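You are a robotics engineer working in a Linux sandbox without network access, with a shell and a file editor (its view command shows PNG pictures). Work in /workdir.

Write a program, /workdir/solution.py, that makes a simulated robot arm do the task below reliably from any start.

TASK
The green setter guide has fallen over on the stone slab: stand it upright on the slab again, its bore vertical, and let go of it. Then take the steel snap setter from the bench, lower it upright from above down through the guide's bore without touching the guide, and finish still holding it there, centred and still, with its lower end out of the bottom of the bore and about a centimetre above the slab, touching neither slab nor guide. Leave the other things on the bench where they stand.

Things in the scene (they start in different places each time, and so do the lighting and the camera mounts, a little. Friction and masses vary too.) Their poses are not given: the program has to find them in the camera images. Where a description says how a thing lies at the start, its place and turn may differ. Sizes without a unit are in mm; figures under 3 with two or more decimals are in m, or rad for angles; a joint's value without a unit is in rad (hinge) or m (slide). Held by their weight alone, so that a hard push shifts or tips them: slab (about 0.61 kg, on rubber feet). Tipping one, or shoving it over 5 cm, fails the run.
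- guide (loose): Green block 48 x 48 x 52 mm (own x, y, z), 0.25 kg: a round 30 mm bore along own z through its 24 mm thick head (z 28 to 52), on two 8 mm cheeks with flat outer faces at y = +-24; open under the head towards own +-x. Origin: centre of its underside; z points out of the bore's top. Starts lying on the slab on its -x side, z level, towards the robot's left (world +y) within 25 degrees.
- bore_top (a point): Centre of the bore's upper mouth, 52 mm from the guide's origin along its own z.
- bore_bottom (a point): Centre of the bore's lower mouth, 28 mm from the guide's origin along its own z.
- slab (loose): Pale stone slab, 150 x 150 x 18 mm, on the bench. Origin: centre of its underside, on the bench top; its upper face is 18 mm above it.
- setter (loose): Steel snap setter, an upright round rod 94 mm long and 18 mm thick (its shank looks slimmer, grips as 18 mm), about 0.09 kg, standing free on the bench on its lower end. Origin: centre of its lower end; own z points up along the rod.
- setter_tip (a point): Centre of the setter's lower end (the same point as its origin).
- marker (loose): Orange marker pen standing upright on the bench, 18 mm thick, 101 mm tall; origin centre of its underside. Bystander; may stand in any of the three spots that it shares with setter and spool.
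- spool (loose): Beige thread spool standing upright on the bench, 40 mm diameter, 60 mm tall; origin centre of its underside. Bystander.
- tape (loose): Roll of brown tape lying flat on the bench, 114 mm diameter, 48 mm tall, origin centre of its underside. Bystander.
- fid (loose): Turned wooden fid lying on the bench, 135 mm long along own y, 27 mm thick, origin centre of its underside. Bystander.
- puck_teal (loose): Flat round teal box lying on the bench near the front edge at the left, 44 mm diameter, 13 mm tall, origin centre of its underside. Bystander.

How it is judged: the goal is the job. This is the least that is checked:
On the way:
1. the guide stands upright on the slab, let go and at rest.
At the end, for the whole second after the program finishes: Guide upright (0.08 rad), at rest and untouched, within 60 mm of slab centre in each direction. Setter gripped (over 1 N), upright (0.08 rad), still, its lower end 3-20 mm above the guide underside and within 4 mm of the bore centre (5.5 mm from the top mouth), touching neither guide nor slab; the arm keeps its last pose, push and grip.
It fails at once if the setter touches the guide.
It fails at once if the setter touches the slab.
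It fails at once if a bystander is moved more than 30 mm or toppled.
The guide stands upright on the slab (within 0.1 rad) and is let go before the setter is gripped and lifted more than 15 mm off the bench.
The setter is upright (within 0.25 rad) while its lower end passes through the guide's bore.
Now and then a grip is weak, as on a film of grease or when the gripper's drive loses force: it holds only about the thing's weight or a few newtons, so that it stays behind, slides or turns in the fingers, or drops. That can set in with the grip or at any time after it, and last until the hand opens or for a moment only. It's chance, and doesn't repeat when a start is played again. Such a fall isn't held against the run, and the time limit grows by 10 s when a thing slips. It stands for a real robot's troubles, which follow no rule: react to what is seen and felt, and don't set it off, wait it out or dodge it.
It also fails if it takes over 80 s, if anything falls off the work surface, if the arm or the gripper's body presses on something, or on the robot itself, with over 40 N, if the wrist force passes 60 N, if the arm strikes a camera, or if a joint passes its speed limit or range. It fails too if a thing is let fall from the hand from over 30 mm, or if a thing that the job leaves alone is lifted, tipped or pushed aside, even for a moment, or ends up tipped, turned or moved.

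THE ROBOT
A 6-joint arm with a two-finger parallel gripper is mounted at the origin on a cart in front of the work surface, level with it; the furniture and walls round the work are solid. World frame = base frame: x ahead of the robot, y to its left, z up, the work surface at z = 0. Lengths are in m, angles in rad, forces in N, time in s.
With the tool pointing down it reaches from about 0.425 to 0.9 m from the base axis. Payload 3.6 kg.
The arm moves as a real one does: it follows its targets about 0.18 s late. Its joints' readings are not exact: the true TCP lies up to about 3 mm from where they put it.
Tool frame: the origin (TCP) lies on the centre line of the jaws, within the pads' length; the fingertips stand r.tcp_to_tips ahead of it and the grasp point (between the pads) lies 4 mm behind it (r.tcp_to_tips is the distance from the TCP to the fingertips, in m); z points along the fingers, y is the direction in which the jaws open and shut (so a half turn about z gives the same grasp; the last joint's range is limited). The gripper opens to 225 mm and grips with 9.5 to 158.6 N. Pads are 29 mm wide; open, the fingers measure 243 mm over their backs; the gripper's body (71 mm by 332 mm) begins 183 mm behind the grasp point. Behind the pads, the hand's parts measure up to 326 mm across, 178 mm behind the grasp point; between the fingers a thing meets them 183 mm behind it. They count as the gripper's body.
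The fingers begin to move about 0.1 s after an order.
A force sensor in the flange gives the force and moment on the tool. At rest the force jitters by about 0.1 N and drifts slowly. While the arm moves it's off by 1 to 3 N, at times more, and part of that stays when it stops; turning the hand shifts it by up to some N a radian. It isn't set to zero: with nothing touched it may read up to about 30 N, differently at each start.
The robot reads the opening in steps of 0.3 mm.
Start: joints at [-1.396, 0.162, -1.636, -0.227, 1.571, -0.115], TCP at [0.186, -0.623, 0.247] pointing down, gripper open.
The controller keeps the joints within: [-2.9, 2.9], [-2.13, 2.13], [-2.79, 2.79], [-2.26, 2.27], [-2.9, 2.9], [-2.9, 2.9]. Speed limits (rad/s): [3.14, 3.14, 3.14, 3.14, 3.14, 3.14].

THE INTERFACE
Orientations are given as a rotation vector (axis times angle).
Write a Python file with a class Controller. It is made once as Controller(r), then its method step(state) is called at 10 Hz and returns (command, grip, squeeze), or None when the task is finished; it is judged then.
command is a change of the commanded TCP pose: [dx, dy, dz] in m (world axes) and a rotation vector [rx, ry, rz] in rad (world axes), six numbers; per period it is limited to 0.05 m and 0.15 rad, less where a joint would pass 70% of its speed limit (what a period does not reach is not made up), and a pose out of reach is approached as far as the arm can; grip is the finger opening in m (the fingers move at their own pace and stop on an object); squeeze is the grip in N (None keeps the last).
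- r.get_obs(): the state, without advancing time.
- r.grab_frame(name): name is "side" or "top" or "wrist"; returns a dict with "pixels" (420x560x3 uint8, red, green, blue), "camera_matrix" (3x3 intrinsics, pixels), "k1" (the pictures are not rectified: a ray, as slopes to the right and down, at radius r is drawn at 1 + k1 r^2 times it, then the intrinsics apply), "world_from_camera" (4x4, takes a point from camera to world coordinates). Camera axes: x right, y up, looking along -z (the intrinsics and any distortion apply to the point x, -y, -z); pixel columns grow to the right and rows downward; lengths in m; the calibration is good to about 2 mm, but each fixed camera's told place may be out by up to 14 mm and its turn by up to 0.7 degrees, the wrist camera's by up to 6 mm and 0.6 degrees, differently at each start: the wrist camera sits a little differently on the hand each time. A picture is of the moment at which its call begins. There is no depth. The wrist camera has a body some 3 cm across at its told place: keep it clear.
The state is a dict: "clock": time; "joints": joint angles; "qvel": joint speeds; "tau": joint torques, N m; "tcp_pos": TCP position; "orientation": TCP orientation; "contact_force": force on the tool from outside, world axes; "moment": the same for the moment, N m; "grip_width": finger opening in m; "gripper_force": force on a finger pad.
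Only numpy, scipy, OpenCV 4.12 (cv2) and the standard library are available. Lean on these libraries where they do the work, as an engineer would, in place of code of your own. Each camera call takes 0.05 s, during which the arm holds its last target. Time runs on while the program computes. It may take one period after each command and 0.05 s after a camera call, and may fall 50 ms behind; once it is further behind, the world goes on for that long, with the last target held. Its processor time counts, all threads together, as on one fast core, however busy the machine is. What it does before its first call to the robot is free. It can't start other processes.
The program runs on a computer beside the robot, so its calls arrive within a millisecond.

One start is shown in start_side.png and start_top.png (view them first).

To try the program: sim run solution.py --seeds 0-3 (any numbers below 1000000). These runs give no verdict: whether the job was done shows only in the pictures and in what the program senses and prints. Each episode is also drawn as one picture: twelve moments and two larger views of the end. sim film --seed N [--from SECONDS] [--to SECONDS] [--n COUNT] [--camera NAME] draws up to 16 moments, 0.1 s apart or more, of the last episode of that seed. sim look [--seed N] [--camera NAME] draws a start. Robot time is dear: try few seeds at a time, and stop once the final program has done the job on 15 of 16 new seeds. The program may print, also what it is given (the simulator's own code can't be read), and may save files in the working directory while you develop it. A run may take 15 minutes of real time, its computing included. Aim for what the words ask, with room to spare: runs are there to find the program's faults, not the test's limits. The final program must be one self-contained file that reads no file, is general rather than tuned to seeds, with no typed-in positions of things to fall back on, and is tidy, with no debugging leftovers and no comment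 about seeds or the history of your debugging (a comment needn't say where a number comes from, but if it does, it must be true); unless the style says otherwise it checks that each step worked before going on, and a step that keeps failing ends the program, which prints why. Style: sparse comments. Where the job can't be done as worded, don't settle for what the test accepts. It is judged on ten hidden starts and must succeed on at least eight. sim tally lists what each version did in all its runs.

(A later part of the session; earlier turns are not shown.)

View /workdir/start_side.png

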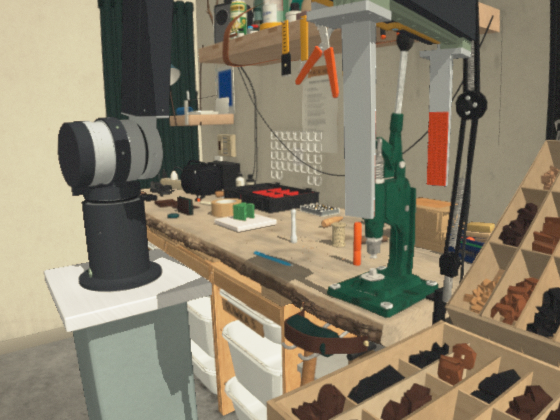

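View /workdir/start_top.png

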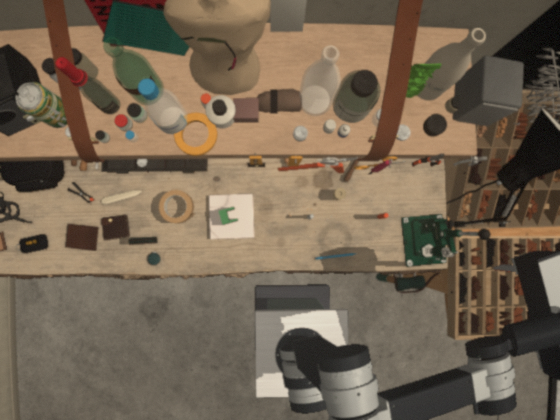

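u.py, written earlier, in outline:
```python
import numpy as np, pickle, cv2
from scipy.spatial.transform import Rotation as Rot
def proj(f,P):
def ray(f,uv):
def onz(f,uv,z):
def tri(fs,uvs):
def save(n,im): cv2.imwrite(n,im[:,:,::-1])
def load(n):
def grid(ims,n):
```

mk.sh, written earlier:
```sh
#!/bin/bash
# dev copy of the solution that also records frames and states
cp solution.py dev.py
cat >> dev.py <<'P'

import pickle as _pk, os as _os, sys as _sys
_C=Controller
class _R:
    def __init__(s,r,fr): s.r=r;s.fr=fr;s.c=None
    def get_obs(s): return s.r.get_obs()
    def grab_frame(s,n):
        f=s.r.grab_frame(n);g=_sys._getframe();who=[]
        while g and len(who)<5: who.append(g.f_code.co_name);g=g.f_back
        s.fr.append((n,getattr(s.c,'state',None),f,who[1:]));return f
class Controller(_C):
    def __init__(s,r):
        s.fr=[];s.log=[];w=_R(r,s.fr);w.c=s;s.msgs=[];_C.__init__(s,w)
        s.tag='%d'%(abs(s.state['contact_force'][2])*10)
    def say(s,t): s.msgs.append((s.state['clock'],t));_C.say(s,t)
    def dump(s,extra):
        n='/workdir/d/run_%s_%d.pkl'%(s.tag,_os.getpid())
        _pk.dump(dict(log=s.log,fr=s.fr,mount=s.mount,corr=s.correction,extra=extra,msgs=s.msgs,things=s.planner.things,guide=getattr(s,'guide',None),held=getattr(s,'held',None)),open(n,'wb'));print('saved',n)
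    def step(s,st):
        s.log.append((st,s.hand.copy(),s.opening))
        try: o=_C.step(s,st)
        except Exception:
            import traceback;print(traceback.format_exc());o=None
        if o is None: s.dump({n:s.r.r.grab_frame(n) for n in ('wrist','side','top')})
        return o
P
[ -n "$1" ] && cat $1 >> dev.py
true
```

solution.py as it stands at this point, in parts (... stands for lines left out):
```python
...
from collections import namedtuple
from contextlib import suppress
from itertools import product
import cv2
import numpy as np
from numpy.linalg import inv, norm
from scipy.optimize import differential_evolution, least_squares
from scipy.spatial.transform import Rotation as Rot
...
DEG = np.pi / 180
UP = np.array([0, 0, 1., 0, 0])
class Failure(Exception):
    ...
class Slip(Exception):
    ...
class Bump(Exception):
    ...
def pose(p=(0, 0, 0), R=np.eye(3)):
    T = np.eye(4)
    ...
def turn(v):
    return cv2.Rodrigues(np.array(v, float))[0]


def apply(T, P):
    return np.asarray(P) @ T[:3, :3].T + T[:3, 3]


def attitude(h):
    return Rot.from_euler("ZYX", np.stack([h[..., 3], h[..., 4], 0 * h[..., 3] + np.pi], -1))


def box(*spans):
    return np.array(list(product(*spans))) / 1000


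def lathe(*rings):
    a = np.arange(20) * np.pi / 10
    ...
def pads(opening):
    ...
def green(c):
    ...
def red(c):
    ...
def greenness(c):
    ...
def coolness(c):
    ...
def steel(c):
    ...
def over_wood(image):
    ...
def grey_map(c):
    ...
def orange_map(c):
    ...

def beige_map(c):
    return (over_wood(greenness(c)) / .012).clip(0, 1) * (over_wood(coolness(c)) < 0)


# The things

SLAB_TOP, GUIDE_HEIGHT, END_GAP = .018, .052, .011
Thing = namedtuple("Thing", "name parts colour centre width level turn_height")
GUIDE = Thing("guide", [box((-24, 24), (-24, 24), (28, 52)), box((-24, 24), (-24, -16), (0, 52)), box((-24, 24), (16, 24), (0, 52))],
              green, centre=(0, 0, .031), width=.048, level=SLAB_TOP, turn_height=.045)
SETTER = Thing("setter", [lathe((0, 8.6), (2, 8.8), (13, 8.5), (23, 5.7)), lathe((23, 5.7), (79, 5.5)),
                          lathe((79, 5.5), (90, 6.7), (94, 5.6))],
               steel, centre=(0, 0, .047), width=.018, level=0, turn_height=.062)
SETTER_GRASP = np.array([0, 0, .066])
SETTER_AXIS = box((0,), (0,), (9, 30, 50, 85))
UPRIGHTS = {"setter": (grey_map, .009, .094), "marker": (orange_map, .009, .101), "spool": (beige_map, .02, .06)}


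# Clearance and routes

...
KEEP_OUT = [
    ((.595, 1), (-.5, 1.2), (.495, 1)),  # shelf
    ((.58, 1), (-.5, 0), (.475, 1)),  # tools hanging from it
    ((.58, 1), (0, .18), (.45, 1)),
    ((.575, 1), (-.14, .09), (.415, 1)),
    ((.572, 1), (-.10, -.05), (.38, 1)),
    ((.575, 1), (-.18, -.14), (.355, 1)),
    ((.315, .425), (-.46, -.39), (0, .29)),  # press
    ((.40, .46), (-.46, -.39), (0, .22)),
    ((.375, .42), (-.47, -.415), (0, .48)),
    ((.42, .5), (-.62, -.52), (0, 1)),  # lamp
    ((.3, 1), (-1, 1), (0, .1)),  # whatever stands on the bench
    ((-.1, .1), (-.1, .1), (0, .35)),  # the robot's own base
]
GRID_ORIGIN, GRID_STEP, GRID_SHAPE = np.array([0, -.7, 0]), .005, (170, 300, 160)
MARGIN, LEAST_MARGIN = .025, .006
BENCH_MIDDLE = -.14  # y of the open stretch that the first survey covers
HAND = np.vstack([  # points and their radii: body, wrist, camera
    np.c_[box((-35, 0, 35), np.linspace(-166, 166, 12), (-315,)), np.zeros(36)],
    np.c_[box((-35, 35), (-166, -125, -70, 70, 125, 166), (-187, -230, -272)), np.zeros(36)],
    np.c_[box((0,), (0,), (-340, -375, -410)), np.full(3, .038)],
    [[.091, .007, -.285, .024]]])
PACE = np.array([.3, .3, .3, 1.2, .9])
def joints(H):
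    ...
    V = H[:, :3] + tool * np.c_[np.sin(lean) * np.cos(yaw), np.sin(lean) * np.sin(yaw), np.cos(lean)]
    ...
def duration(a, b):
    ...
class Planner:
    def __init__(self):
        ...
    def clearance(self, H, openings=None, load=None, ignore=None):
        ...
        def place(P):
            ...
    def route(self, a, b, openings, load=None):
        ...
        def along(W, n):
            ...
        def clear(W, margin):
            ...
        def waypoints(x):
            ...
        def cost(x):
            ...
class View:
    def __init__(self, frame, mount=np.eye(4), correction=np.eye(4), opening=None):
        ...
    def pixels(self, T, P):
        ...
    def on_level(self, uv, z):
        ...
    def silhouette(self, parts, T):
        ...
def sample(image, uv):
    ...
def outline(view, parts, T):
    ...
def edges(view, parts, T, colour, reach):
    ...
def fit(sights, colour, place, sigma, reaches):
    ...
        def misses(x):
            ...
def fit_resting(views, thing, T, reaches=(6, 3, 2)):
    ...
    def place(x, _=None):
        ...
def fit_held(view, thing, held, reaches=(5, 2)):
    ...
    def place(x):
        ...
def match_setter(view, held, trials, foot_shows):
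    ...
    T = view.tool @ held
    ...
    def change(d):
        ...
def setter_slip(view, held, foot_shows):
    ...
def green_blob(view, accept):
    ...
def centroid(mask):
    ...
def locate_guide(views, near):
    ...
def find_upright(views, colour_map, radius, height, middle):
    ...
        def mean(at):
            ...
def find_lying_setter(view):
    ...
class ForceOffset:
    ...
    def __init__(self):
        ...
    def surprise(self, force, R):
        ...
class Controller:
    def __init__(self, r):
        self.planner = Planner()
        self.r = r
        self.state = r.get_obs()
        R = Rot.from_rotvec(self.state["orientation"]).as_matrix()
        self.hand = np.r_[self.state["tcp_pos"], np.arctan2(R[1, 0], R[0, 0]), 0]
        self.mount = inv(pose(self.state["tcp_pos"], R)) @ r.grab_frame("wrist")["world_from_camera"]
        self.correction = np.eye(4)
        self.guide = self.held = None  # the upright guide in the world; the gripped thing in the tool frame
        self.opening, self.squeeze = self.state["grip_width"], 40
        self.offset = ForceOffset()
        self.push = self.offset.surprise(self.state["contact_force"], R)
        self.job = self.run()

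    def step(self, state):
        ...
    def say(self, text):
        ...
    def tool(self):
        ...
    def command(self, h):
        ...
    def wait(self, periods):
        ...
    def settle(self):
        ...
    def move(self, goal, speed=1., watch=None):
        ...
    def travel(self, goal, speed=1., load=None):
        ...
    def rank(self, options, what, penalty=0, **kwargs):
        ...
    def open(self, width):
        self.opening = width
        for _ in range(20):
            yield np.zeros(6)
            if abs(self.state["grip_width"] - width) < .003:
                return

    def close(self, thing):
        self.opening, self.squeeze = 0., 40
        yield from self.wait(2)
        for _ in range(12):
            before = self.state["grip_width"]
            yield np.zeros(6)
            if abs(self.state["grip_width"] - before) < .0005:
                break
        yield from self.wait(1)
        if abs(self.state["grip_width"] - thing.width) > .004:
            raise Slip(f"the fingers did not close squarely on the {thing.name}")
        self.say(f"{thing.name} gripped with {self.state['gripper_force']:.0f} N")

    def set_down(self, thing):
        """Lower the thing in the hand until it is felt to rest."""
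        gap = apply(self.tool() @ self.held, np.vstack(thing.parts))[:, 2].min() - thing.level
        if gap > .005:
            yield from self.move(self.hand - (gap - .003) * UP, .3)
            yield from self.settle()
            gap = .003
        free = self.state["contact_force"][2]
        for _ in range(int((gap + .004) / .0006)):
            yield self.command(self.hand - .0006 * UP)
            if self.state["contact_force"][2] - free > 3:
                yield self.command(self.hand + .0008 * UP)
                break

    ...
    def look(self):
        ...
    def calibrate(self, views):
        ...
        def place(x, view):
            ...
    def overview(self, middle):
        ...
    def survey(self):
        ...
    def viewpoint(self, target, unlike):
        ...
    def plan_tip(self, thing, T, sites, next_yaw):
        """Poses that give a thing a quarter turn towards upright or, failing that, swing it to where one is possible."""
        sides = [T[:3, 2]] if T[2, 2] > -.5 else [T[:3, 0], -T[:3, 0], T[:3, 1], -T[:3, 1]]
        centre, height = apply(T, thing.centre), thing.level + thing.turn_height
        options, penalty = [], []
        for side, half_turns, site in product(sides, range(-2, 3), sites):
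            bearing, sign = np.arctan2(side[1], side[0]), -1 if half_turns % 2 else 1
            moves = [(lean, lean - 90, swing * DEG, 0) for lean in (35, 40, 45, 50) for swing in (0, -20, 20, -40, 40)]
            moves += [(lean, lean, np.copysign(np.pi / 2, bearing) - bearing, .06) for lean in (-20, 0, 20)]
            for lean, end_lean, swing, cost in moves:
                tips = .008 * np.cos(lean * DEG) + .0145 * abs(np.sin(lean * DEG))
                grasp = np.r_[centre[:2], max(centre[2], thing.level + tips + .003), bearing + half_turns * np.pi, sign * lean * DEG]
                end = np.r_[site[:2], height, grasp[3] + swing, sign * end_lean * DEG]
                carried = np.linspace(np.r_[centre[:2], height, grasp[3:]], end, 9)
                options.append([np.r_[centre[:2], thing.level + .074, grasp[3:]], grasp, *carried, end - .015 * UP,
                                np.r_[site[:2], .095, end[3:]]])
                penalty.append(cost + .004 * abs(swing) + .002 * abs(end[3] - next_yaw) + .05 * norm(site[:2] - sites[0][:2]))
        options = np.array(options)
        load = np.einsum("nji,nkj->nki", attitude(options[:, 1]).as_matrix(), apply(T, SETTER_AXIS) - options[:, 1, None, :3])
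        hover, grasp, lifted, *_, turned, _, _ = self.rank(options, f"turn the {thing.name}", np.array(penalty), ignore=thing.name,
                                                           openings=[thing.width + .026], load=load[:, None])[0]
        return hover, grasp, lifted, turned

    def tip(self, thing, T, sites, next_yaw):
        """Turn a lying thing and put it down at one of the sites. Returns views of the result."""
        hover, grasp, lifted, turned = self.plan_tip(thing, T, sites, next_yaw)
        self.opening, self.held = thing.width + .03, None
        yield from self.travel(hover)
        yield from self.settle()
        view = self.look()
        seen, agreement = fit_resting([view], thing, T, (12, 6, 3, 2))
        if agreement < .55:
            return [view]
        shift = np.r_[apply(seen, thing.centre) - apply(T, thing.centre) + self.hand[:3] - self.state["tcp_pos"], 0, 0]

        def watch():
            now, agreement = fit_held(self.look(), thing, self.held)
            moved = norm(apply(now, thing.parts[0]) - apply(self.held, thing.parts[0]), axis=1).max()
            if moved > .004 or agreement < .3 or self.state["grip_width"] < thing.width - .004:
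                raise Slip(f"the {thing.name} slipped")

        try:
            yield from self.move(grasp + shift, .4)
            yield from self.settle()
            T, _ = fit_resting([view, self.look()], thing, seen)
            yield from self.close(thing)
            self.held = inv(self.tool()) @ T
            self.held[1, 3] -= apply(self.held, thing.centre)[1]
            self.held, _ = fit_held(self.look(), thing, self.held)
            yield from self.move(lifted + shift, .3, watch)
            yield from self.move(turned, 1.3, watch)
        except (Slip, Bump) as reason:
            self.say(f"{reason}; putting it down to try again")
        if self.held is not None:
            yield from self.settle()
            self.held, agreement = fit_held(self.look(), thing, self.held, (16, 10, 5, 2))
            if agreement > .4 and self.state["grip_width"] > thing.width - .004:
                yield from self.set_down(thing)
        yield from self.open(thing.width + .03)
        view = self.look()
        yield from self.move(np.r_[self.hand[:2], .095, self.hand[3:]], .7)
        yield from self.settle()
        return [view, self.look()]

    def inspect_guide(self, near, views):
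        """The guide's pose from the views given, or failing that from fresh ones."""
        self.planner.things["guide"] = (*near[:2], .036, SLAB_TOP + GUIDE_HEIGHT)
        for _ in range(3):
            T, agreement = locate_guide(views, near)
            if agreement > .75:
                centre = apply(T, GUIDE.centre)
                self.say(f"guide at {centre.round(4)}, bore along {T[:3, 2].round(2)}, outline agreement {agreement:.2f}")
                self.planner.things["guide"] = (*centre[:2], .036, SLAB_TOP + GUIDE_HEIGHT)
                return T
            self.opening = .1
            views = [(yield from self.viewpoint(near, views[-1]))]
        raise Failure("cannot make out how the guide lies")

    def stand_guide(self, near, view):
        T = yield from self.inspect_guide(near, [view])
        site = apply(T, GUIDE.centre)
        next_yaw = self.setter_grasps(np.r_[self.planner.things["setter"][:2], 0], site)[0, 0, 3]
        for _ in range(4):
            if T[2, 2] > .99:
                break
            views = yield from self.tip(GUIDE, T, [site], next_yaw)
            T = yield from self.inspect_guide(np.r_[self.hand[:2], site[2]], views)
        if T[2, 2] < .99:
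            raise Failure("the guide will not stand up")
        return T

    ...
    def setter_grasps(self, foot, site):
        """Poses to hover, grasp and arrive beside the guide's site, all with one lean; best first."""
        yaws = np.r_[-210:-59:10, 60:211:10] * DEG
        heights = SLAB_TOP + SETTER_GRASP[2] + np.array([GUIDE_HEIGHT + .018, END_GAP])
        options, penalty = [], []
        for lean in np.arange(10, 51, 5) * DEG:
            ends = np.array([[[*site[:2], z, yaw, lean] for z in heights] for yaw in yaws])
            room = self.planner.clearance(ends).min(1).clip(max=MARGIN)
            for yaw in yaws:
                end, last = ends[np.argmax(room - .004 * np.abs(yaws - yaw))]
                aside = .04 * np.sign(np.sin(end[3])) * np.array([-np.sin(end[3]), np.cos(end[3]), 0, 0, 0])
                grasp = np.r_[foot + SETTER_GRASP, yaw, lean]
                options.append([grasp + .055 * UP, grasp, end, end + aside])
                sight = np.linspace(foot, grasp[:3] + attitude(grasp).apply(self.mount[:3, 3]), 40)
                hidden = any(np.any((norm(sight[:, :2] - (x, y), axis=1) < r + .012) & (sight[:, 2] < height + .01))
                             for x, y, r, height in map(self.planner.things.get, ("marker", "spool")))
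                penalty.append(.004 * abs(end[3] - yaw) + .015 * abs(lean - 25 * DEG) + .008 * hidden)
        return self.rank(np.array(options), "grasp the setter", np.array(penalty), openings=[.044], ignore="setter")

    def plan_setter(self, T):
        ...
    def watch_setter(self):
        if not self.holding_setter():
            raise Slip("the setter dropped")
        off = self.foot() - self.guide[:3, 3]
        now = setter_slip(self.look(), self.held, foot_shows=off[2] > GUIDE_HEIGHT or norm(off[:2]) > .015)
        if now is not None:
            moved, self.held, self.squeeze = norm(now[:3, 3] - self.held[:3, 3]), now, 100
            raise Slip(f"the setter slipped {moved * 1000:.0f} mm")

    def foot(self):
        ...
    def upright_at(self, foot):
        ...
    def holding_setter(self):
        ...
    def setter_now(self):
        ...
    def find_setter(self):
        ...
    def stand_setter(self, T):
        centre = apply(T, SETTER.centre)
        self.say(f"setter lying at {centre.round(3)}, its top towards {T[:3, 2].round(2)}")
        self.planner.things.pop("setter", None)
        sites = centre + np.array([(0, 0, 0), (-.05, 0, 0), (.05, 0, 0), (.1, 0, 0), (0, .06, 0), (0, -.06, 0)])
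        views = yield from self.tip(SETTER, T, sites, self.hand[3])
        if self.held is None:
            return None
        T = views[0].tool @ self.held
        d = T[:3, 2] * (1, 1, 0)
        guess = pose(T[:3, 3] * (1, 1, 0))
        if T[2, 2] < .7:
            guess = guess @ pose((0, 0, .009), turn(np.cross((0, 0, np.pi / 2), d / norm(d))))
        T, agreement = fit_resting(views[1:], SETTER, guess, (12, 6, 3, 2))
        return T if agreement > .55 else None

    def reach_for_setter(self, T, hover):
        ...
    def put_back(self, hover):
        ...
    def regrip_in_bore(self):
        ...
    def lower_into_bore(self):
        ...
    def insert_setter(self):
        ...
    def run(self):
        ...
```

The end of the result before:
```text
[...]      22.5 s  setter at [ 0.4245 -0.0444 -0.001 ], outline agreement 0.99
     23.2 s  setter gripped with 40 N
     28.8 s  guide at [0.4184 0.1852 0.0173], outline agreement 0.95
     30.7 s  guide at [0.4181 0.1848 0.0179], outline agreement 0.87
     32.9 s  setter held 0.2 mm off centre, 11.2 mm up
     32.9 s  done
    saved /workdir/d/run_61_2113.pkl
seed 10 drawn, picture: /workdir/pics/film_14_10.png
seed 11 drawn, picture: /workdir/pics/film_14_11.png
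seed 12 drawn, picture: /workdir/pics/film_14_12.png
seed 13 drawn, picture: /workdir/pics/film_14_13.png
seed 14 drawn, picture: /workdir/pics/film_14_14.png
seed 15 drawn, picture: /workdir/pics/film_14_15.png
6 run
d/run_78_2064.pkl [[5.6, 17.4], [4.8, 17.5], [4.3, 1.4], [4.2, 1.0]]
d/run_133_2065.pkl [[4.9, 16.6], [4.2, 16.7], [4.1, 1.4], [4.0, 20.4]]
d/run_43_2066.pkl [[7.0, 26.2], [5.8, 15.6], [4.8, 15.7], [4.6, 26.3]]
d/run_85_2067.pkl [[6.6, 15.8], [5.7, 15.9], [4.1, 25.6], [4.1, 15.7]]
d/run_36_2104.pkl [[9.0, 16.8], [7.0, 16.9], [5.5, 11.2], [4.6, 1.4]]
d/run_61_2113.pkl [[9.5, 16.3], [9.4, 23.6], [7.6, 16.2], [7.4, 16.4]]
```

```bash
cd /workdir; cat > a.py <<'E'
from u import *
import glob
import solution as S
D=load('d/run_43_2066.pkl')
for st,h,o in D['log']:
    if 21.8<st['clock']<27.5 or 30.3<st['clock']<31.8: print(round(st['clock'],2),h[2].round(4),st['tcp_pos'][2].round(4),st['contact_force'].round(1),round(st['gripper_force'],1),round(st['grip_width'],4),o)
ims=[]
for n,st,f,w in D['fr']:
    if 21.8<st['clock']<25 or 30.8<st['clock']<31.2:
        im=cv2.resize(f['pixels'][170:290,240:320],None,fx=3,fy=3,interpolation=cv2.INTER_CUBIC);cv2.putText(im,'%.2f'%st['clock'],(3,14),0,.5,(255,255,0));im[::30,::4]=0;ims.append(im)
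save('v.png',grid(ims,6))
E
python3 a.py
cat > ends.py <<'E'
from u import *
import glob,sys
ims=[]
for n in sorted(glob.glob('d/run_*'),key=lambda n:int(n.split('_')[-1][:-4])):
    D=pickle.load(open(n,'rb'));e=D['extra']
    g=D['guide'][:3,3] if D['guide'] is not None else np.array([.45,.2,0])
    c=proj(e['side'],g+[0,0,.04])[0].astype(int)
    im=np.hstack([cv2.resize(e['wrist']['pixels'][160:280,230:320],(210,280),interpolation=cv2.INTER_CUBIC),cv2.resize(e['side']['pixels'][c[1]-30:c[1]+30,c[0]-22:c[0]+23],(210,280),interpolation=cv2.INTER_CUBIC)])
    cv2.putText(im,n[6:-4],(3,14),0,.5,(255,255,0));ims.append(im)
save('v2.png',grid(ims,4))
E
python3 ends.py
```

View /workdir/v.png

View /workdir/v2.png

```text
21.81 0.0654 0.0666 [ 5.5 18.7 -3.5] 0.0 0.044 0.044
21.91 0.0654 0.0663 [ 5.6 18.9 -3.7] 0.0 0.044 0.044
22.06 0.0654 0.0661 [ 5.6 19.2 -3.7] 0.0 0.044 0.0
22.16 0.0654 0.066 [ 5.  19.1 -3.2] 0.0 0.0357 0.0
22.26 0.0654 0.066 [ 5.1 19.  -3.1] 0.0 0.0227 0.0
22.36 0.0654 0.0659 [ 5.8 19.  -4. ] 40.0 0.0172 0.0
22.46 0.0654 0.0659 [ 5.9 18.8 -3.9] 40.0 0.0172 0.0
22.56 0.0654 0.0659 [ 5.7 18.5 -4.1] 6.8 0.0177 0.0
22.66 0.0662 0.0659 [ 5.8 18.7 -4.1] 6.0 0.0177 0.0
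22.81 0.0679 0.066 [ 5.7 18.8 -4.1] 5.9 0.0177 0.0
22.96 0.0704 0.0652 [ 6.3 18.5 -3.5] 5.9 0.0177 0.0
23.11 0.0729 0.0672 [ 5.3 19.4 -4.8] 5.9 0.0177 0.0
23.26 0.0746 0.0713 [ 5.7 19.2 -4.8] 40.0 0.0172 0.0
23.41 0.0746 0.0739 [ 5.3 19.  -4.8] 100.0 0.0166 0.0
23.51 0.0746 0.0747 [ 5.5 18.8 -5.1] 100.0 0.0166 0.0
23.61 0.0746 0.0749 [ 5.6 18.8 -5. ] 100.0 0.0166 0.0
23.76 0.0746 0.075 [ 5.5 19.  -5.2] 100.0 0.0166 0.0
23.86 0.0746 0.075 [ 5.7 19.1 -5.3] 100.0 0.0166 0.0
23.96 0.0746 0.0751 [ 5.6 19.  -5.4] 100.0 0.0166 0.0
24.06 0.0746 0.0751 [ 5.5 19.  -5.4] 100.0 0.0166 0.0
24.16 0.074 0.0751 [ 5.4 18.9 -5.5] 100.0 0.0166 0.0
24.26 0.0735 0.0751 [ 5.8 19.  -5.2] 100.0 0.0166 0.0
24.36 0.0729 0.0751 [ 5.8 18.9 -5.3] 100.0 0.0166 0.0
24.46 0.0723 0.0756 [ 5.3 19.5 -4.1] 100.0 0.0166 0.0
24.56 0.0723 0.076 [ 5.5 19.1 -4.8] 100.0 0.0166 0.0
24.66 0.0723 0.0756 [ 5.7 19.2 -4.8] 100.0 0.0166 0.0
24.76 0.0723 0.0753 [ 6.7 18.4 -3.8] 100.0 0.0166 0.0
24.86 0.0723 0.0743 [ 5.1 19.5 -4.6] 100.0 0.0166 0.0
24.96 0.0723 0.0736 [ 5.7 19.3 -5.2] 100.0 0.0166 0.0
25.06 0.0723 0.0733 [ 5.4 18.9 -5. ] 100.0 0.0166 0.0
25.16 0.0717 0.073 [ 5.6 19.2 -4.7] 100.0 0.0166 0.0
25.26 0.0711 0.0726 [ 5.5 18.9 -4.6] 100.0 0.0166 0.0
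25.36 0.0705 0.0721 [ 5.6 18.5 -4.9] 100.0 0.0166 0.0
25.46 0.0699 0.0715 [ 5.5 18.3 -4.7] 100.0 0.0166 0.0
25.56 0.0693 0.0709 [ 5.4 19.  -4.3] 100.0 0.0166 0.0
25.66 0.0687 0.0703 [ 5.6 19.3 -4.2] 100.0 0.0166 0.0
25.76 0.0681 0.0697 [ 5.4 18.8 -4.6] 100.0 0.0166 0.0
25.86 0.0675 0.069 [ 5.3 19.3 -4.5] 100.0 0.0166 0.0
25.96 0.0669 0.0684 [ 5.3 19.3 -4.6] 100.0 0.0166 0.0
26.06 0.0663 0.0679 [ 4.1 19.8 -0.9] 100.0 0.0166 0.0
26.16 0.0671 0.0679 [ 4.9 19.8  3.1] 100.0 0.0166 0.0
26.26 0.0671 0.0679 [ 4.7 19.7  2.2] 100.0 0.0166 0.044
26.36 0.0671 0.0678 [ 5.9 18.7 -4.5] 0.0 0.0252 0.044
26.46 0.0671 0.0678 [ 6.5 18.5 -3.6] 0.0 0.0379 0.044
26.56 0.0671 0.0678 [ 5.8 19.  -4. ] 0.0 0.0432 0.044
26.66 0.0705 0.0678 [ 6.1 18.5 -2.2] 0.0 0.044 0.044
26.76 0.0772 0.0667 [ 7.  18.6 -4.9] 0.0 0.044 0.044
26.86 0.0873 0.0699 [ 5.7 18.4 -4.9] 0.0 0.044 0.044
26.96 0.1008 0.078 [ 5.8 18.7 -5.1] 0.0 0.044 0.044
27.06 0.1109 0.0887 [ 6.5 19.2 -3. ] 0.0 0.044 0.044
27.16 0.1176 0.0994 [ 6.2 19.4 -3. ] 0.0 0.044 0.044
27.26 0.121 0.1079 [ 5.9 18.7 -3.3] 0.0 0.044 0.044
27.36 0.121 0.1137 [ 5.7 19.3 -4.1] 0.0 0.044 0.044
27.46 0.121 0.1175 [ 5.4 19.6 -3.9] 0.0 0.044 0.044
30.41 0.0656 0.0663 [ 5.6 18.5 -3.7] 0.0 0.044 0.0
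30.51 0.0656 0.0662 [ 5.1 19.  -3.3] 0.0 0.0357 0.0
30.61 0.0656 0.0662 [ 4.9 19.  -3.3] 0.0 0.0227 0.0
30.71 0.0656 0.0661 [ 5.5 19.  -4.6] 39.9 0.0172 0.0
30.81 0.0656 0.0661 [ 5.5 19.1 -4.6] 39.9 0.0172 0.0
30.91 0.0656 0.0661 [ 5.3 18.9 -2.7] 18.9 0.0175 0.0
31.01 0.0665 0.0662 [ 5.2 19.  -2.8] 18.2 0.0175 0.0
31.16 0.0681 0.0661 [ 5.4 19.1 -2.8] 18.2 0.0175 0.0
31.31 0.0706 0.0656 [ 6.3 17.4 -1.9] 18.2 0.0175 0.0
31.46 0.0731 0.0672 [ 5.2 19.3 -4.4] 18.2 0.0175 0.0
31.61 0.0748 0.0715 [ 5.2 18.5 -4.1] 18.2 0.0175 0.0
31.76 0.0756 0.0742 [ 5.8 18.7 -4.9] 18.2 0.0175 0.0
```

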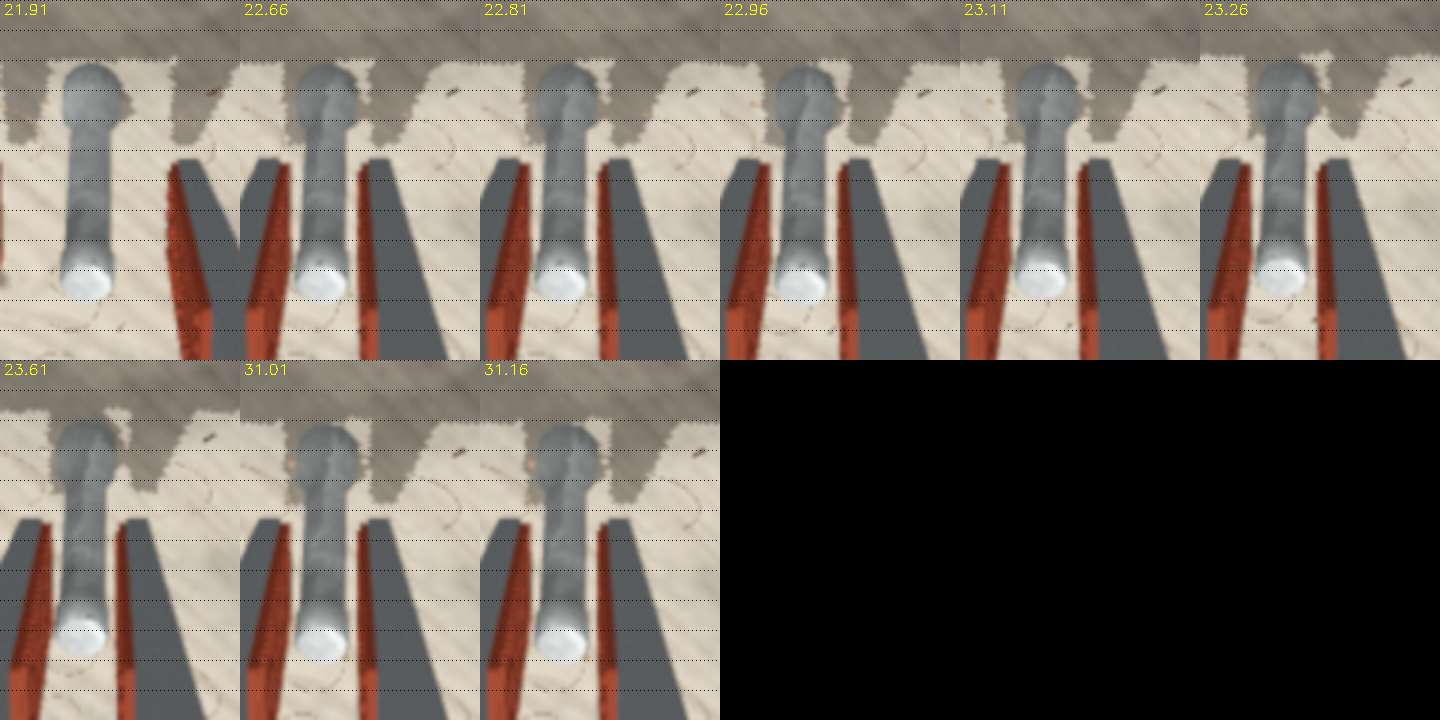

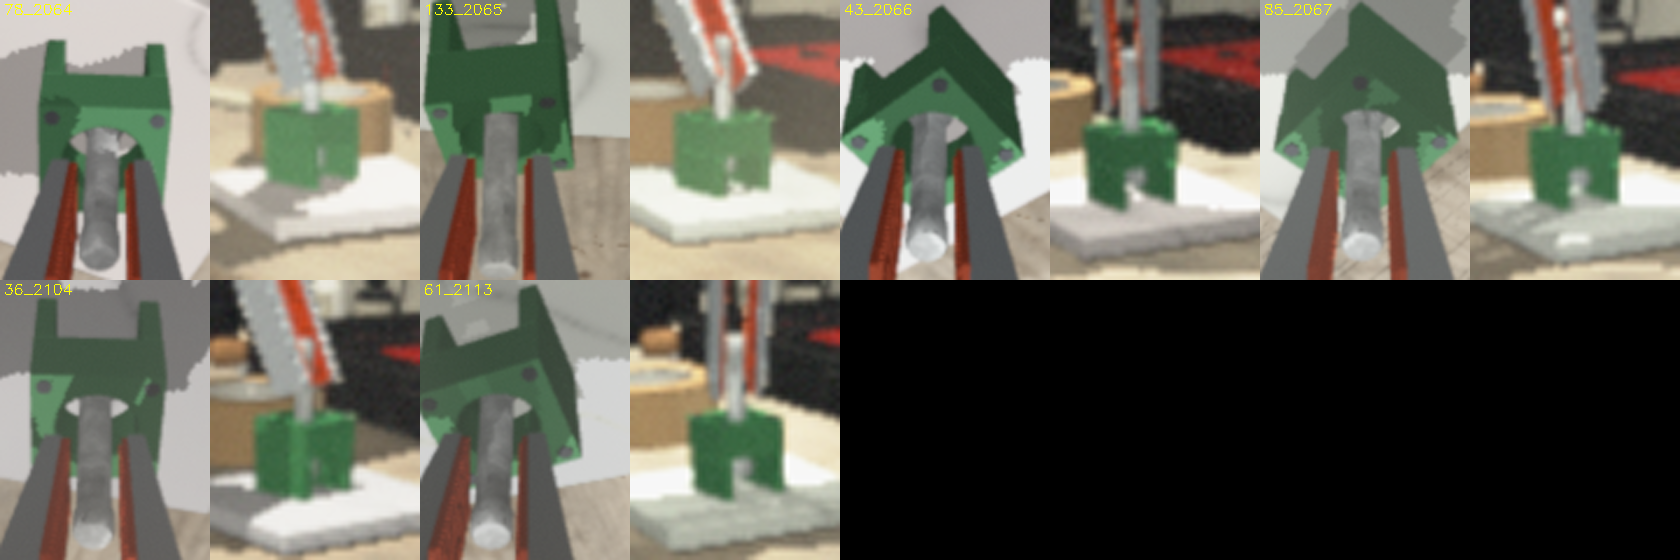

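```bash
cd /workdir; cat > grip.py <<'E'
from u import *
import glob,sys
import solution as S
for n in sorted(glob.glob('d/run_*'),key=lambda n:int(n.split('_')[-1][:-4])):
    D=load(n);o=[];last=-9
    for st,h,op in D['log']:
        f=st['gripper_force']
        if abs(f-last)>3: o.append('%.1f:%.0f'%(st['clock'],f));last=f
    print(n,' '.join(o))
    if D['held'] is None or len(sys.argv)<2: continue
    held=D['held'];sl=np.arange(-6,8,.25);tr=np.array([held@S.pose((0,0,-s/1000)) for s in sl]);o=[]
    for nm,st,f,w in D['fr']:
        if 'watch_setter' in w:
            sc=S.match_setter(S.View(f,D['mount'],D['corr']),held,tr,st['tcp_pos'][2]>.14 or st['tcp_pos'][1]<.04);o.append('%.1f/%d'%(sl[sc.argmax()],sc.max()*10))
    print('    ',' '.join(o[::2]))
E
python3 grip.py 1
```

```text
d/run_78_2064.pkl 0.1:0 10.6:40 17.6:0 25.8:40
     0.5/5 0.8/5 0.8/4 0.5/4 0.8/5 0.8/5 0.8/5 0.8/5 0.5/5 0.5/5 0.8/5 0.5/5 0.8/5 0.5/5 0.8/4 1.2/5 1.2/4 0.8/5 0.8/5 0.8/5 0.8/5 0.8/4 1.2/4 1.2/4 0.5/4 0.8/4 1.0/4 0.5/3 1.2/4 1.2/4 1.2/4 0.8/4 1.2/4 1.2/4
d/run_133_2065.pkl 0.1:0 10.5:40 16.8:0 24.9:40
     -0.2/4 -0.2/4 -0.2/4 -0.2/4 -0.2/5 -0.2/5 -0.2/5 -0.2/5 -0.2/5 -0.2/5 -0.2/5 -0.2/5 -0.2/5 -0.2/5 -0.2/5 -0.5/4 -0.5/5 -0.2/5 -0.2/5 -0.2/5 0.0/5 -0.2/3 -0.2/3 -0.2/3 -0.2/3
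d/run_43_2066.pkl 0.1:0 9.8:40 15.8:0 22.4:40 22.6:7 23.3:40 23.4:100 26.4:0 30.7:40 30.9:19
     0.0/5 -0.8/5 2.8/5 0.0/5 -0.8/5 -0.5/5 -0.8/5 -0.5/5 -0.5/5 -1.2/5 -0.8/5 -1.2/6 -0.8/6 -0.5/6 -0.8/6 -0.5/5 -0.8/6 -0.8/6 -0.8/5 -0.8/6 -0.8/6 -0.8/6 -1.2/5 -0.5/5 -1.2/5 -0.5/5 -0.8/5 -0.5/6 -0.5/5 -0.5/5 -0.5/5 -0.5/5 -1.0/4
d/run_85_2067.pkl 0.1:0 9.7:40 16.0:0 23.1:40 23.4:23
     -1.0/5 -1.8/5 -1.8/5 -1.8/5 -1.8/5 -2.0/4 -2.0/4 -2.0/5 -1.8/6 -1.5/6 -1.8/5 -2.0/5 -2.0/5 -1.8/5 -2.0/6 -2.0/5 -1.5/6 -1.8/5 -2.0/4 -2.0/5 -2.0/5 -1.8/4 -1.8/5 -2.2/5 -1.5/5 -1.5/5 -1.5/5 -1.5/5 -1.2/5 -1.5/5 -1.5/5
d/run_36_2104.pkl 0.1:0 10.6:40 17.0:0 24.0:40
     -0.8/5 -0.8/4 -0.5/4 -0.5/4 -0.5/4 -0.5/5 -0.5/6 -0.8/6 -0.8/5 -0.5/5 -0.5/5 -0.5/5 -0.5/5 -0.8/5 -0.8/5 -0.5/5 -0.8/5 -0.5/6 -0.8/5 -0.5/5 -0.5/4 -0.5/4 0.0/4 -0.2/4 -1.0/4 -0.5/4 -0.5/4 0.0/5 -0.5/4 -0.5/4
d/run_61_2113.pkl 0.1:0 10.4:40 16.5:0 23.0:40
     0.0/5 0.2/5 0.2/5 0.2/5 0.0/5 0.2/5 0.0/5 0.0/5 -0.5/5 0.0/6 0.0/6 0.0/5 0.0/5 0.0/5 0.0/5 0.0/5 -0.5/5 0.0/5 -0.2/5 -0.2/5 -0.2/5 0.0/5 0.2/4 0.2/4 0.2/5 0.0/5 0.2/5 -0.2/5 0.0/5 0.2/5
```

```bash
cd /workdir; python3 - <<'E'
s=open('solution.py').read()
def rp(a,b,n=1):
    global s
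    assert s.count(a)==n,(a,s.count(a))
    s=s.replace(a,b)
def between(a,b,new):
    global s
    i=s.index(a);j=s.index(b,i) if b else len(s)
    s=s[:i]+new+s[j:]
between("    def close(","    def set_down(",'''    def grip_is_weak(self):
        return self.state["gripper_force"] < .75 * SQUEEZE

    def close(self, thing):
        """Grip a thing at rest, afresh if the pads do not come up to force."""
        for _ in range(3):
            self.opening, self.squeeze = 0., SQUEEZE
            yield from self.wait(2)
            for _ in range(12):
                before = self.state["grip_width"]
                yield np.zeros(6)
                if abs(self.state["grip_width"] - before) < .0005:
                    break
            yield from self.wait(1)
            if abs(self.state["grip_width"] - thing.width) > .004:
                break
            if not self.grip_is_weak():
                self.say(f"{thing.name} gripped")
                return
            self.say(f"only {self.state['gripper_force']:.0f} N on the {thing.name}; gripping again")
            yield from self.open(thing.width + .02)
        raise Slip(f"no good grip on the {thing.name}")

''')
rp('self.state["grip_width"], 40\n','self.state["grip_width"], SQUEEZE\n')
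rp("SLAB_TOP, GUIDE_HEIGHT, END_GAP = .018, .052, .011\n","SLAB_TOP, GUIDE_HEIGHT, END_GAP = .018, .052, .011\nSQUEEZE, HARD_SQUEEZE = 40, 100\n")
rp("now, 100\n","now, HARD_SQUEEZE\n")
rp('''            raise Slip("the setter dropped")
''','''            raise Slip("the setter dropped")
        if self.grip_is_weak():
            self.squeeze = HARD_SQUEEZE
            if self.foot()[2] < .03 and norm(self.foot()[:2] - self.guide[:2, 3]) > .03:
                raise Slip("the grip on the setter has gone weak")
''')
rp('''        def watch():
''','''        def watch():
            if self.grip_is_weak():
                self.squeeze = HARD_SQUEEZE
''')
open('solution.py','w').write(s)
E
cat > inj.py <<'E'

_D=Controller
class Controller(_D):
    mode=None;left=0;fired=False
    def step(s,st):
        o=_D.step(s,st)
        if o is None: return o
        if s.mode is None: s.mode=MODES.get(s.tag,'none');print('inject',s.tag,s.mode)
        w=st['grip_width'];h=s.hand;g=st['gripper_force']>5
        if not s.fired and g:
            m=s.mode
            s.fired=bool(m[0]=='guide' and w>.04 and h[2]>.055 and abs(h[4])<m[1]
              or m[0]=='carry' and w<.02 and h[2]>.115 and h[1]>m[1]
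              or m[0]=='bore' and w<.02 and norm(h[:2]-s.guide[:2,3])<.008 and st['tcp_pos'][2]<m[1])
            if s.fired: s.left=2;s.w=w;print('%.1f INJECT'%st['clock'],h.round(3))
        if s.left: s.left-=1;return o[0],s.w+.003,o[2]
        return o
E
python3 - <<'E'
import glob,sys
sys.path.insert(0,'/workdir')
from u import *
import solution as S
for n in glob.glob('/workdir/d/run_*'):
    D=pickle.load(open(n,'rb'));e=[]
    for st,h,o in D['log']:
        f=(S.pose(st['tcp_pos'],Rot.from_rotvec(st['orientation']).as_matrix())@D['held']);d=f[:3,3]-D['guide'][:3,3]
        if st['clock']>25 and d[2]<.054 and np.hypot(*d[:2])<.03: e.append((np.hypot(*d[:2])*1000,d[2]*1000,np.arccos(f[2,2])))
    e=np.array(e);print(n,e.max(0),e.min(0))
E
mv d/run_* d/old; (cat inj.py; echo "MODES={'133':('guide',.15),'78':('carry',-.2),'43':('bore',.135),'85':('carry',-.08)}") > i2.py; ./mk.sh i2.py; sim run dev.py --seeds 10-13
```

```text
/workdir/d/run_61_2113.pkl [ 1.0639 50.9169  0.0011] [ 0.0491 11.1728  0.0001]
/workdir/d/run_43_2066.pkl [ 0.8424 51.367   0.0013] [ 0.0602 11.1035  0.0008]
/workdir/d/run_85_2067.pkl [ 1.1005 51.2505  0.0016] [ 0.0728 11.1319  0.0002]
/workdir/d/run_36_2104.pkl [ 1.4626 51.9153  0.001 ] [ 0.0827 11.1866  0.0003]
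/workdir/d/run_78_2064.pkl [ 1.4537 51.8307  0.0029] [ 0.0973 11.1589  0.0013]
/workdir/d/run_133_2065.pkl [ 1.2704 51.0808  0.0012] [ 0.1452 11.1551  0.0007]
seed 10: ran (43.97 s, 1.42 s of it while the program computed)
  peaks (forces smoothed over 0.04 s; joint_speed as a share of its limit): {'wrist_N': 16.22, 'joint_speed': 0.29}
  printed:
    inject 133 ('guide', 0.15)
      4.6 s  wrist camera off by [3.3 1.9 4.7] mm
      4.6 s  setter at [ 0.422 -0.083], score 1.00
      4.6 s  marker at [ 0.448 -0.215], score 1.00
      4.6 s  spool at [ 0.501 -0.141], score 0.95
      4.6 s  guide at [0.4679 0.1938 0.0419], bore along [-0.14  0.99  0.  ], outline agreement 0.96
     10.7 s  guide gripped
    12.3 INJECT [0.469 0.193 0.062 1.712 0.14 ]
     12.6 s  the guide slipped; putting it down to try again
     15.5 s  guide at [0.4715 0.1992 0.0433], bore along [-0.11  0.99  0.  ], outline agreement 0.91
     19.9 s  guide gripped
     27.2 s  guide at [0.4687 0.1946 0.0487], bore along [0. 0. 1.], outline agreement 0.98
     27.2 s  plan [ 0.42 -0.08  0.12  1.57  0.7 ] [[0.43, 0.19, 0.15, 1.57, 0.7]]
     33.0 s  setter at [ 0.4217 -0.0853 -0.0009], outline agreement 0.99
     33.6 s  setter gripped
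     37.8 s  guide at [0.4683 0.1949 0.0177], outline agreement 0.99
     39.6 s  guide at [0.4682 0.195  0.0181], outline agreement 0.96
     41.9 s  setter held 0.3 mm off centre, 11.2 mm up
     41.9 s  done
    saved /workdir/d/run_133_2265.pkl
seed 11: stopped at 40.50 s: the force at the wrist passed 60 N (40.5 s, 0.82 s of it while the program computed)
  peaks (forces smoothed over 0.04 s; joint_speed as a share of its limit): {'wrist_N': 62.06, 'joint_speed': 0.38}
  printed:
    inject 78 ('carry', -0.2)
      4.6 s  wrist camera off by [-0.7  3.1  4.2] mm
      4.6 s  setter at [ 0.421 -0.311], score 1.00
      4.6 s  marker at [ 0.476 -0.194], score 1.00
      4.6 s  spool at [ 0.423 -0.084], score 1.00
      4.6 s  guide at [0.4123 0.2663 0.0419], bore along [0.05 1.   0.  ], outline agreement 0.99
     10.8 s  guide gripped
     18.9 s  guide at [0.4129 0.2661 0.0489], bore along [0. 0. 1.], outline agreement 0.99
     18.9 s  plan [ 0.42 -0.31  0.12  1.92  0.35] [[0.39, -0.3, 0.15, 1.68, 0.35], [0.36, -0.26, 0.16, 1.58, 0.35], [0.38, 0.25, 0.15, 1.92, 0.35]]
     25.4 s  setter at [ 4.190e-01 -3.133e-01 -3.000e-04], outline agreement 0.76
     26.0 s  setter gripped
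    30.0 INJECT [ 0.361 -0.175  0.158  1.635  0.349]
     30.5 s  the setter slipped 29 mm; taking a fresh grip
     32.3 s  looking for the setter
     36.6 s  setter lying at [ 0.369 -0.125  0.009], its top towards [0.1 1.  0. ]
seed 12: ran (37.15 s, 1.2 s of it while the program computed)
  peaks (forces smoothed over 0.04 s; joint_speed as a share of its limit): {'wrist_N': 8.06, 'joint_speed': 0.43}
  printed:
    inject 43 ('bore', 0.135)
      4.6 s  wrist camera off by [-0.3 -1.5 -3.3] mm
      4.6 s  setter at [ 0.434 -0.083], score 1.00
      4.6 s  marker at [ 0.524 -0.149], score 1.00
      4.6 s  spool at [ 0.4   -0.269], score 1.00
      4.6 s  guide at [0.4549 0.1813 0.042 ], bore along [0.02 1.   0.  ], outline agreement 0.98
      9.9 s  guide gripped
     17.1 s  guide at [0.4566 0.1832 0.0486], bore along [0. 0. 1.], outline agreement 0.97
     17.1 s  plan [ 0.43 -0.08  0.12 -2.27  0.35] [[0.43, 0.02, 0.18, -2.32, 0.35], [0.43, 0.15, 0.2, -2.3, 0.35], [0.43, 0.21, 0.15, -2.27, 0.35]]
     21.8 s  setter at [ 0.4352 -0.0853 -0.0005], outline agreement 0.98
     22.5 s  setter gripped
     27.8 s  guide at [0.4574 0.1816 0.0174], outline agreement 0.99
     29.7 s  guide at [0.4573 0.1816 0.0173], outline agreement 0.94
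    30.7 INJECT [ 0.457  0.182  0.115 -2.269  0.349]
     31.0 s  the setter slipped 24 mm
     33.6 s  setter gripped
     35.0 s  setter held 0.1 mm off centre, 10.8 mm up
     35.0 s  done
    saved /workdir/d/run_43_2268.pkl
seed 13: ran (35.13 s, 1.08 s of it while the program computed)
  peaks (forces smoothed over 0.04 s; joint_speed as a share of its limit): {'wrist_N': 6.08, 'joint_speed': 0.42}
  printed:
    inject 85 ('carry', -0.08)
      4.5 s  wrist camera off by [-2.5  1.1 -1.7] mm
      4.5 s  setter at [ 0.545 -0.141], score 1.00
      4.5 s  marker at [ 0.439 -0.23 ], score 1.00
      4.5 s  spool at [ 0.473 -0.041], score 0.94
      4.5 s  guide at [0.472  0.2363 0.0419], bore along [0.03 1.   0.  ], outline agreement 0.98
      9.9 s  guide gripped
     17.3 s  guide at [0.4732 0.2373 0.0489], bore along [0. 0. 1.], outline agreement 0.94
     17.3 s  plan [ 0.55 -0.14  0.12 -2.44  0.35] [[0.5, -0.06, 0.16, -2.59, 0.35], [0.49, 0.08, 0.2, -2.66, 0.35], [0.45, 0.27, 0.15, -2.44, 0.35]]
     22.7 s  setter at [ 5.463e-01 -1.440e-01 -2.000e-04], outline agreement 0.98
     23.3 s  setter gripped
    25.8 INJECT [ 0.506 -0.076  0.153 -2.565  0.349]
     26.4 s  the setter dropped; taking a fresh grip
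     28.0 s  looking for the setter
     33.2 s  setter lying at [ 0.51  -0.03   0.009], its top towards [-0.2   0.98 -0.  ]
     33.2 s  stopped: no room to turn the setter
    saved /workdir/d/run_85_2267.pkl
seed 10 drawn, picture: /workdir/pics/film_18_10.png
seed 11 drawn, picture: /workdir/pics/film_18_11.png
seed 12 drawn, picture: /workdir/pics/film_18_12.png
seed 13 drawn, picture: /workdir/pics/film_18_13.png
4 run
```

```bash
cd /workdir; sim film --seed 11 --from 39.4 --to 40.5 --n 12 --camera wrist; cat > a.py <<'E'
from u import *
D=load('d/run_85_2267.pkl')
F=[f['pixels'] for nm,st,f,w in D['fr'] if 'overview' in w]
save('v.png',grid(F[-2:],2));print(D['things'])
E
python3 a.py
```

View /workdir/pics/film_18_11.png

View /workdir/v.png

```text
picture: /workdir/pics/part_1_11.png
{'marker': (np.float64(0.43914285714285717), np.float64(-0.2299999999999999), 0.009, 0.101), 'spool': (np.float64(0.4726666666666668), np.float64(-0.04066666666666643), 0.02, 0.06), 'guide': (np.float64(0.47320855242710963), np.float64(0.2373233486307635), 0.036, 0.06999999999999999), 'slab': (np.float64(0.47320855242710963), np.float64(0.2373233486307635), 0.1, 0.018)}
```

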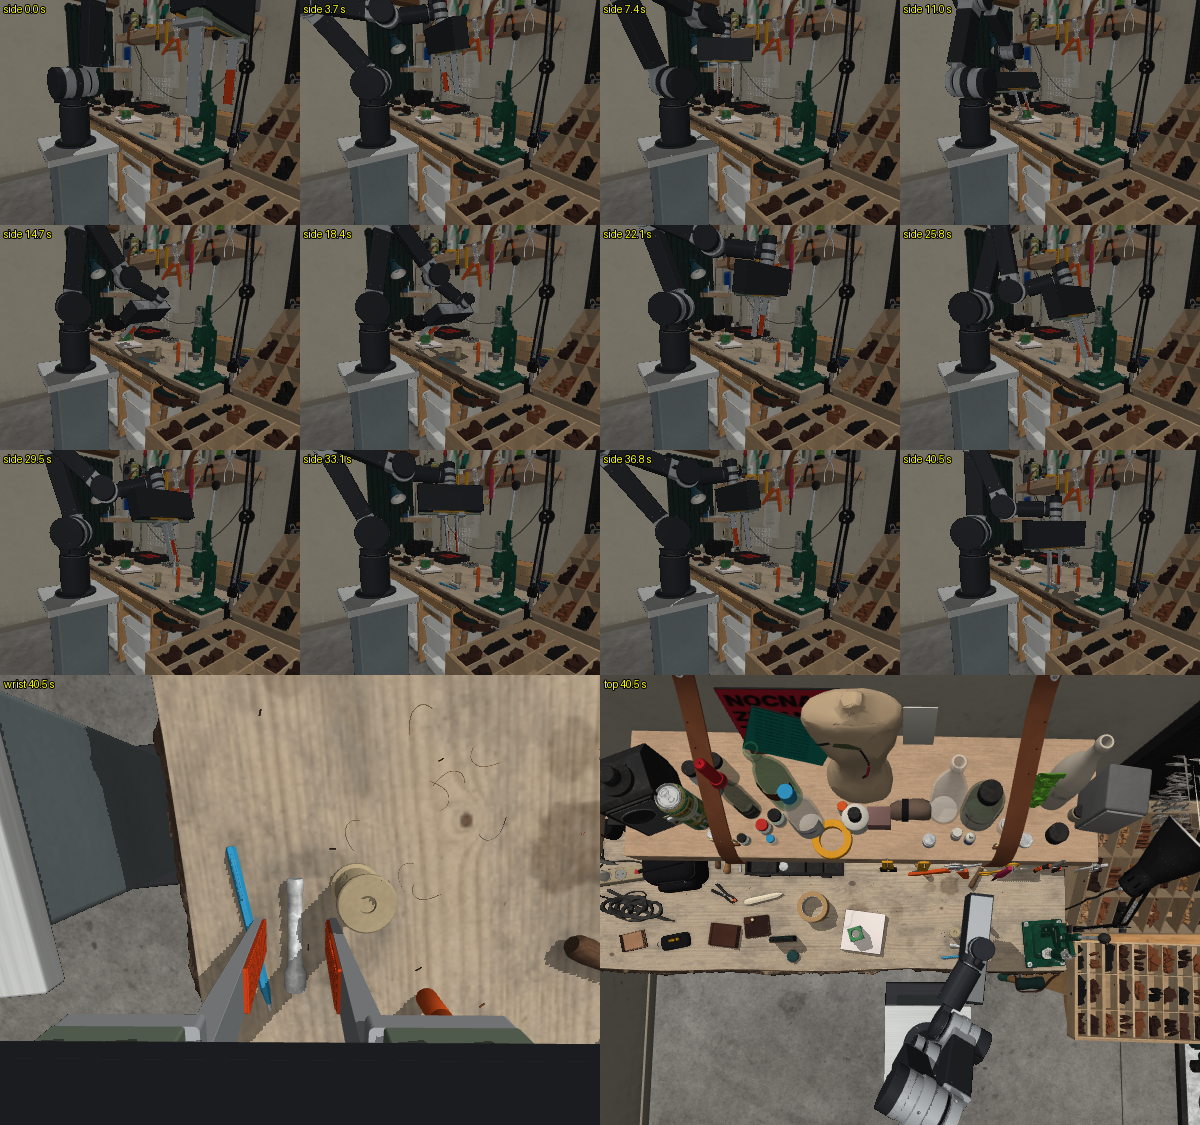

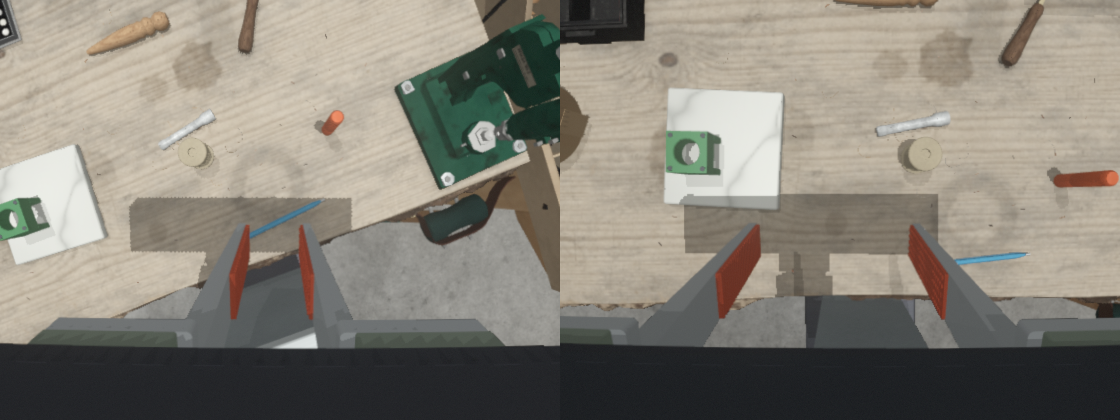

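```bash
cd /workdir; python3 - <<'E'
s=open('solution.py').read()
def rp(a,b,n=1):
    global s
    assert s.count(a)==n,(a,s.count(a))
    s=s.replace(a,b)
def between(a,b,new):
    global s
    i=s.index(a);j=s.index(b,i) if b else len(s)
    s=s[:i]+new+s[j:]
between("Thing = namedtuple","SETTER_GRASP =",'''# grasps: heights on its own axis; level: what it rests on; above: TCP height at which the fingers clear it.
Thing = namedtuple("Thing", "name parts colour grasps width opening level above")
GUIDE = Thing("guide", [box((-24, 24), (-24, 24), (28, 52)),
                        box((-24, 24), (-24, -16), (0, 52)),
                        box((-24, 24), (16, 24), (0, 52))],
              green, grasps=(.031,), width=.048, opening=.078, level=SLAB_TOP, above=.095)
SETTER = Thing("setter", [lathe((0, 8.6), (2, 8.8), (13, 8.5), (23, 5.7)),
                          lathe((23, 5.7), (79, 5.5)),
                          lathe((79, 5.5), (90, 6.7), (94, 5.6))],
               steel, grasps=(.047, .065, .08), width=.018, opening=.032, level=0, above=.121)
''')
rp("def attitude(h):",'''def middle_of(thing, T):
    return apply(T, (0, 0, thing.grasps[0]))


def attitude(h):''')
s=s.replace("apply(T, GUIDE.centre)","middle_of(GUIDE, T)").replace("apply(T, SETTER.centre)","middle_of(SETTER, T)")
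between("    def set_down(","    # Looking",'''    def feel_down(self, most):
        """Creep down until something pushes back."""
        free = self.state["contact_force"][2]
        for _ in range(int(most / .0006)):
            yield self.command(self.hand - .0006 * UP)
            if self.state["contact_force"][2] - free > 3:
                yield self.command(self.hand + .001 * UP)
                return

    def set_down(self, thing):
        gap = apply(self.tool() @ self.held, np.vstack(thing.parts))[:, 2].min() - thing.level
        if gap > .005:
            yield from self.move(self.hand - (gap - .003) * UP, .3)
            yield from self.settle()
            gap = .003
        yield from self.feel_down(gap + .004)

''')
between("        centre, height = apply(T, thing.centre)","        options = np.array(options)\n        load",'''        options, penalty = [], []
        for side, half_turns, site, along in product(sides, range(-2, 3), sites, thing.grasps):
            bearing, sign = np.arctan2(side[1], side[0]), -1 if half_turns % 2 else 1
            point, height = apply(T, (0, 0, along)), thing.level + np.hypot(along, .024) + .006
            moves = [(lean, lean - 90, swing * DEG, 0) for lean in (35, 40, 45, 50) for swing in (0, -20, 20, -40, 40)]
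            moves += [(lean, lean, np.copysign(np.pi / 2, bearing) - bearing, .06) for lean in (-20, 0, 20)]
            for lean, end_lean, swing, cost in moves:
                z = max(point[2], thing.level + fingertip_drop(lean * DEG) + .003)
                grasp = np.r_[point[:2], z, bearing + half_turns * np.pi, sign * lean * DEG]
                end = np.r_[site[:2], height, grasp[3] + swing, sign * end_lean * DEG]
                rest = z if end_lean == lean else thing.level + along
                options.append([at_height(grasp, thing.level + .074), grasp, *np.linspace(at_height(grasp, height), end, 9),
                                at_height(end, rest), at_height(end, thing.above)])
                penalty.append(cost + .004 * abs(swing) + .002 * abs(end[3] - next_yaw)
                               + .05 * norm(site - sites[0]) + .3 * (along - thing.grasps[0]))
''')
rp("def box(*spans):",'''def at_height(h, z):
    return np.r_[h[:2], z, h[3:]]


def fingertip_drop(lean):
    return .008 * np.cos(lean) + .0145 * abs(np.sin(lean))


def box(*spans):''')
rp("openings=[thing.width + .026]","openings=[thing.opening]")
rp("self.opening, self.held = thing.width + .03, None","self.opening, self.held = thing.opening, None")
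rp("apply(seen, thing.centre) - apply(T, thing.centre)","middle_of(thing, seen) - middle_of(thing, T)")
rp('''            yield from self.move(grasp + shift, .4)
            yield from self.settle()
''','''            creep = .008 * (grasp[2] - fingertip_drop(grasp[4]) < thing.level + .005)
            yield from self.move(grasp + shift + creep * UP, .4)
            yield from self.settle()
            if creep:
                yield from self.feel_down(creep)
                yield from self.settle()
''')
rp("apply(self.held, thing.centre)[1]","middle_of(thing, self.held)[1]")
rp("yield from self.open(thing.width + .03)","yield from self.open(thing.opening)")
rp("yield from self.open(thing.width + .02)","yield from self.open(thing.opening)")
rp("self.move(np.r_[self.hand[:2], .095, self.hand[3:]], .7)","self.move(at_height(self.hand, thing.above), .7)")
rp("grasp + .055 * UP","at_height(grasp, SETTER.above)")
rp("sites = centre + np.array([(0, 0, 0), (-.05, 0, 0), (.05, 0, 0), (.1, 0, 0), (0, .06, 0), (0, -.06, 0)])",
   "sites = centre + box((0, -60, 70), (0, -60, 60), (0,))")
rp("abs(self.state[\"grip_width\"] - width) < .003","abs(self.state[\"grip_width\"] - width) < .002")
open('solution.py','w').write(s)
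E
cat > a.py <<'E'
from u import *
import time,collections
from solution import *
D=load('d/run_85_2267.pkl')
class R:
    def get_obs(s): return D['log'][0][0]
    def grab_frame(s,n): return D['fr'][0][2]
c=Controller(R());c.hand=np.array([.385,.05,.2,0,-.17]);c.planner.things=D['things']
def tryit(p,b):
    d=np.array([np.cos(b),np.sin(b),0]);p=np.r_[p,.009];T=pose(p-.047*d,turn(np.cross((0,0,np.pi/2),d)))
    try: r=c.plan_tip(SETTER,T,p+box((0,-60,70),(0,-60,60),(0,)),0);return r
    except Failure: return None
t=time.time();print(tryit([.51,-.03],1.77),time.time()-t)
for x in (.36,.42,.48,.54):
    print(x,[('-' if r is None else 'T' if abs(r[1][4]-r[3][4])>1 else 's') for b in np.arange(-3,3.2,.5) for r in [tryit([x,.04],b)]])
E
python3 a.py
```

```text
None 0.3920915126800537
0.36 ['s', 's', 'T', 'T', 'T', 's', 's', 'T', 'T', 'T', 'T', 's', 's']
0.42 ['s', 's', 'T', 'T', 'T', 's', 's', 's', 'T', 'T', 'T', 's', 's']
0.48 ['-', '-', 'T', 'T', 's', 's', '-', '-', 'T', 'T', 'T', '-', '-']
0.54 ['-', '-', 'T', 'T', 's', 's', '-', '-', '-', 'T', 'T', 's', 's']
```

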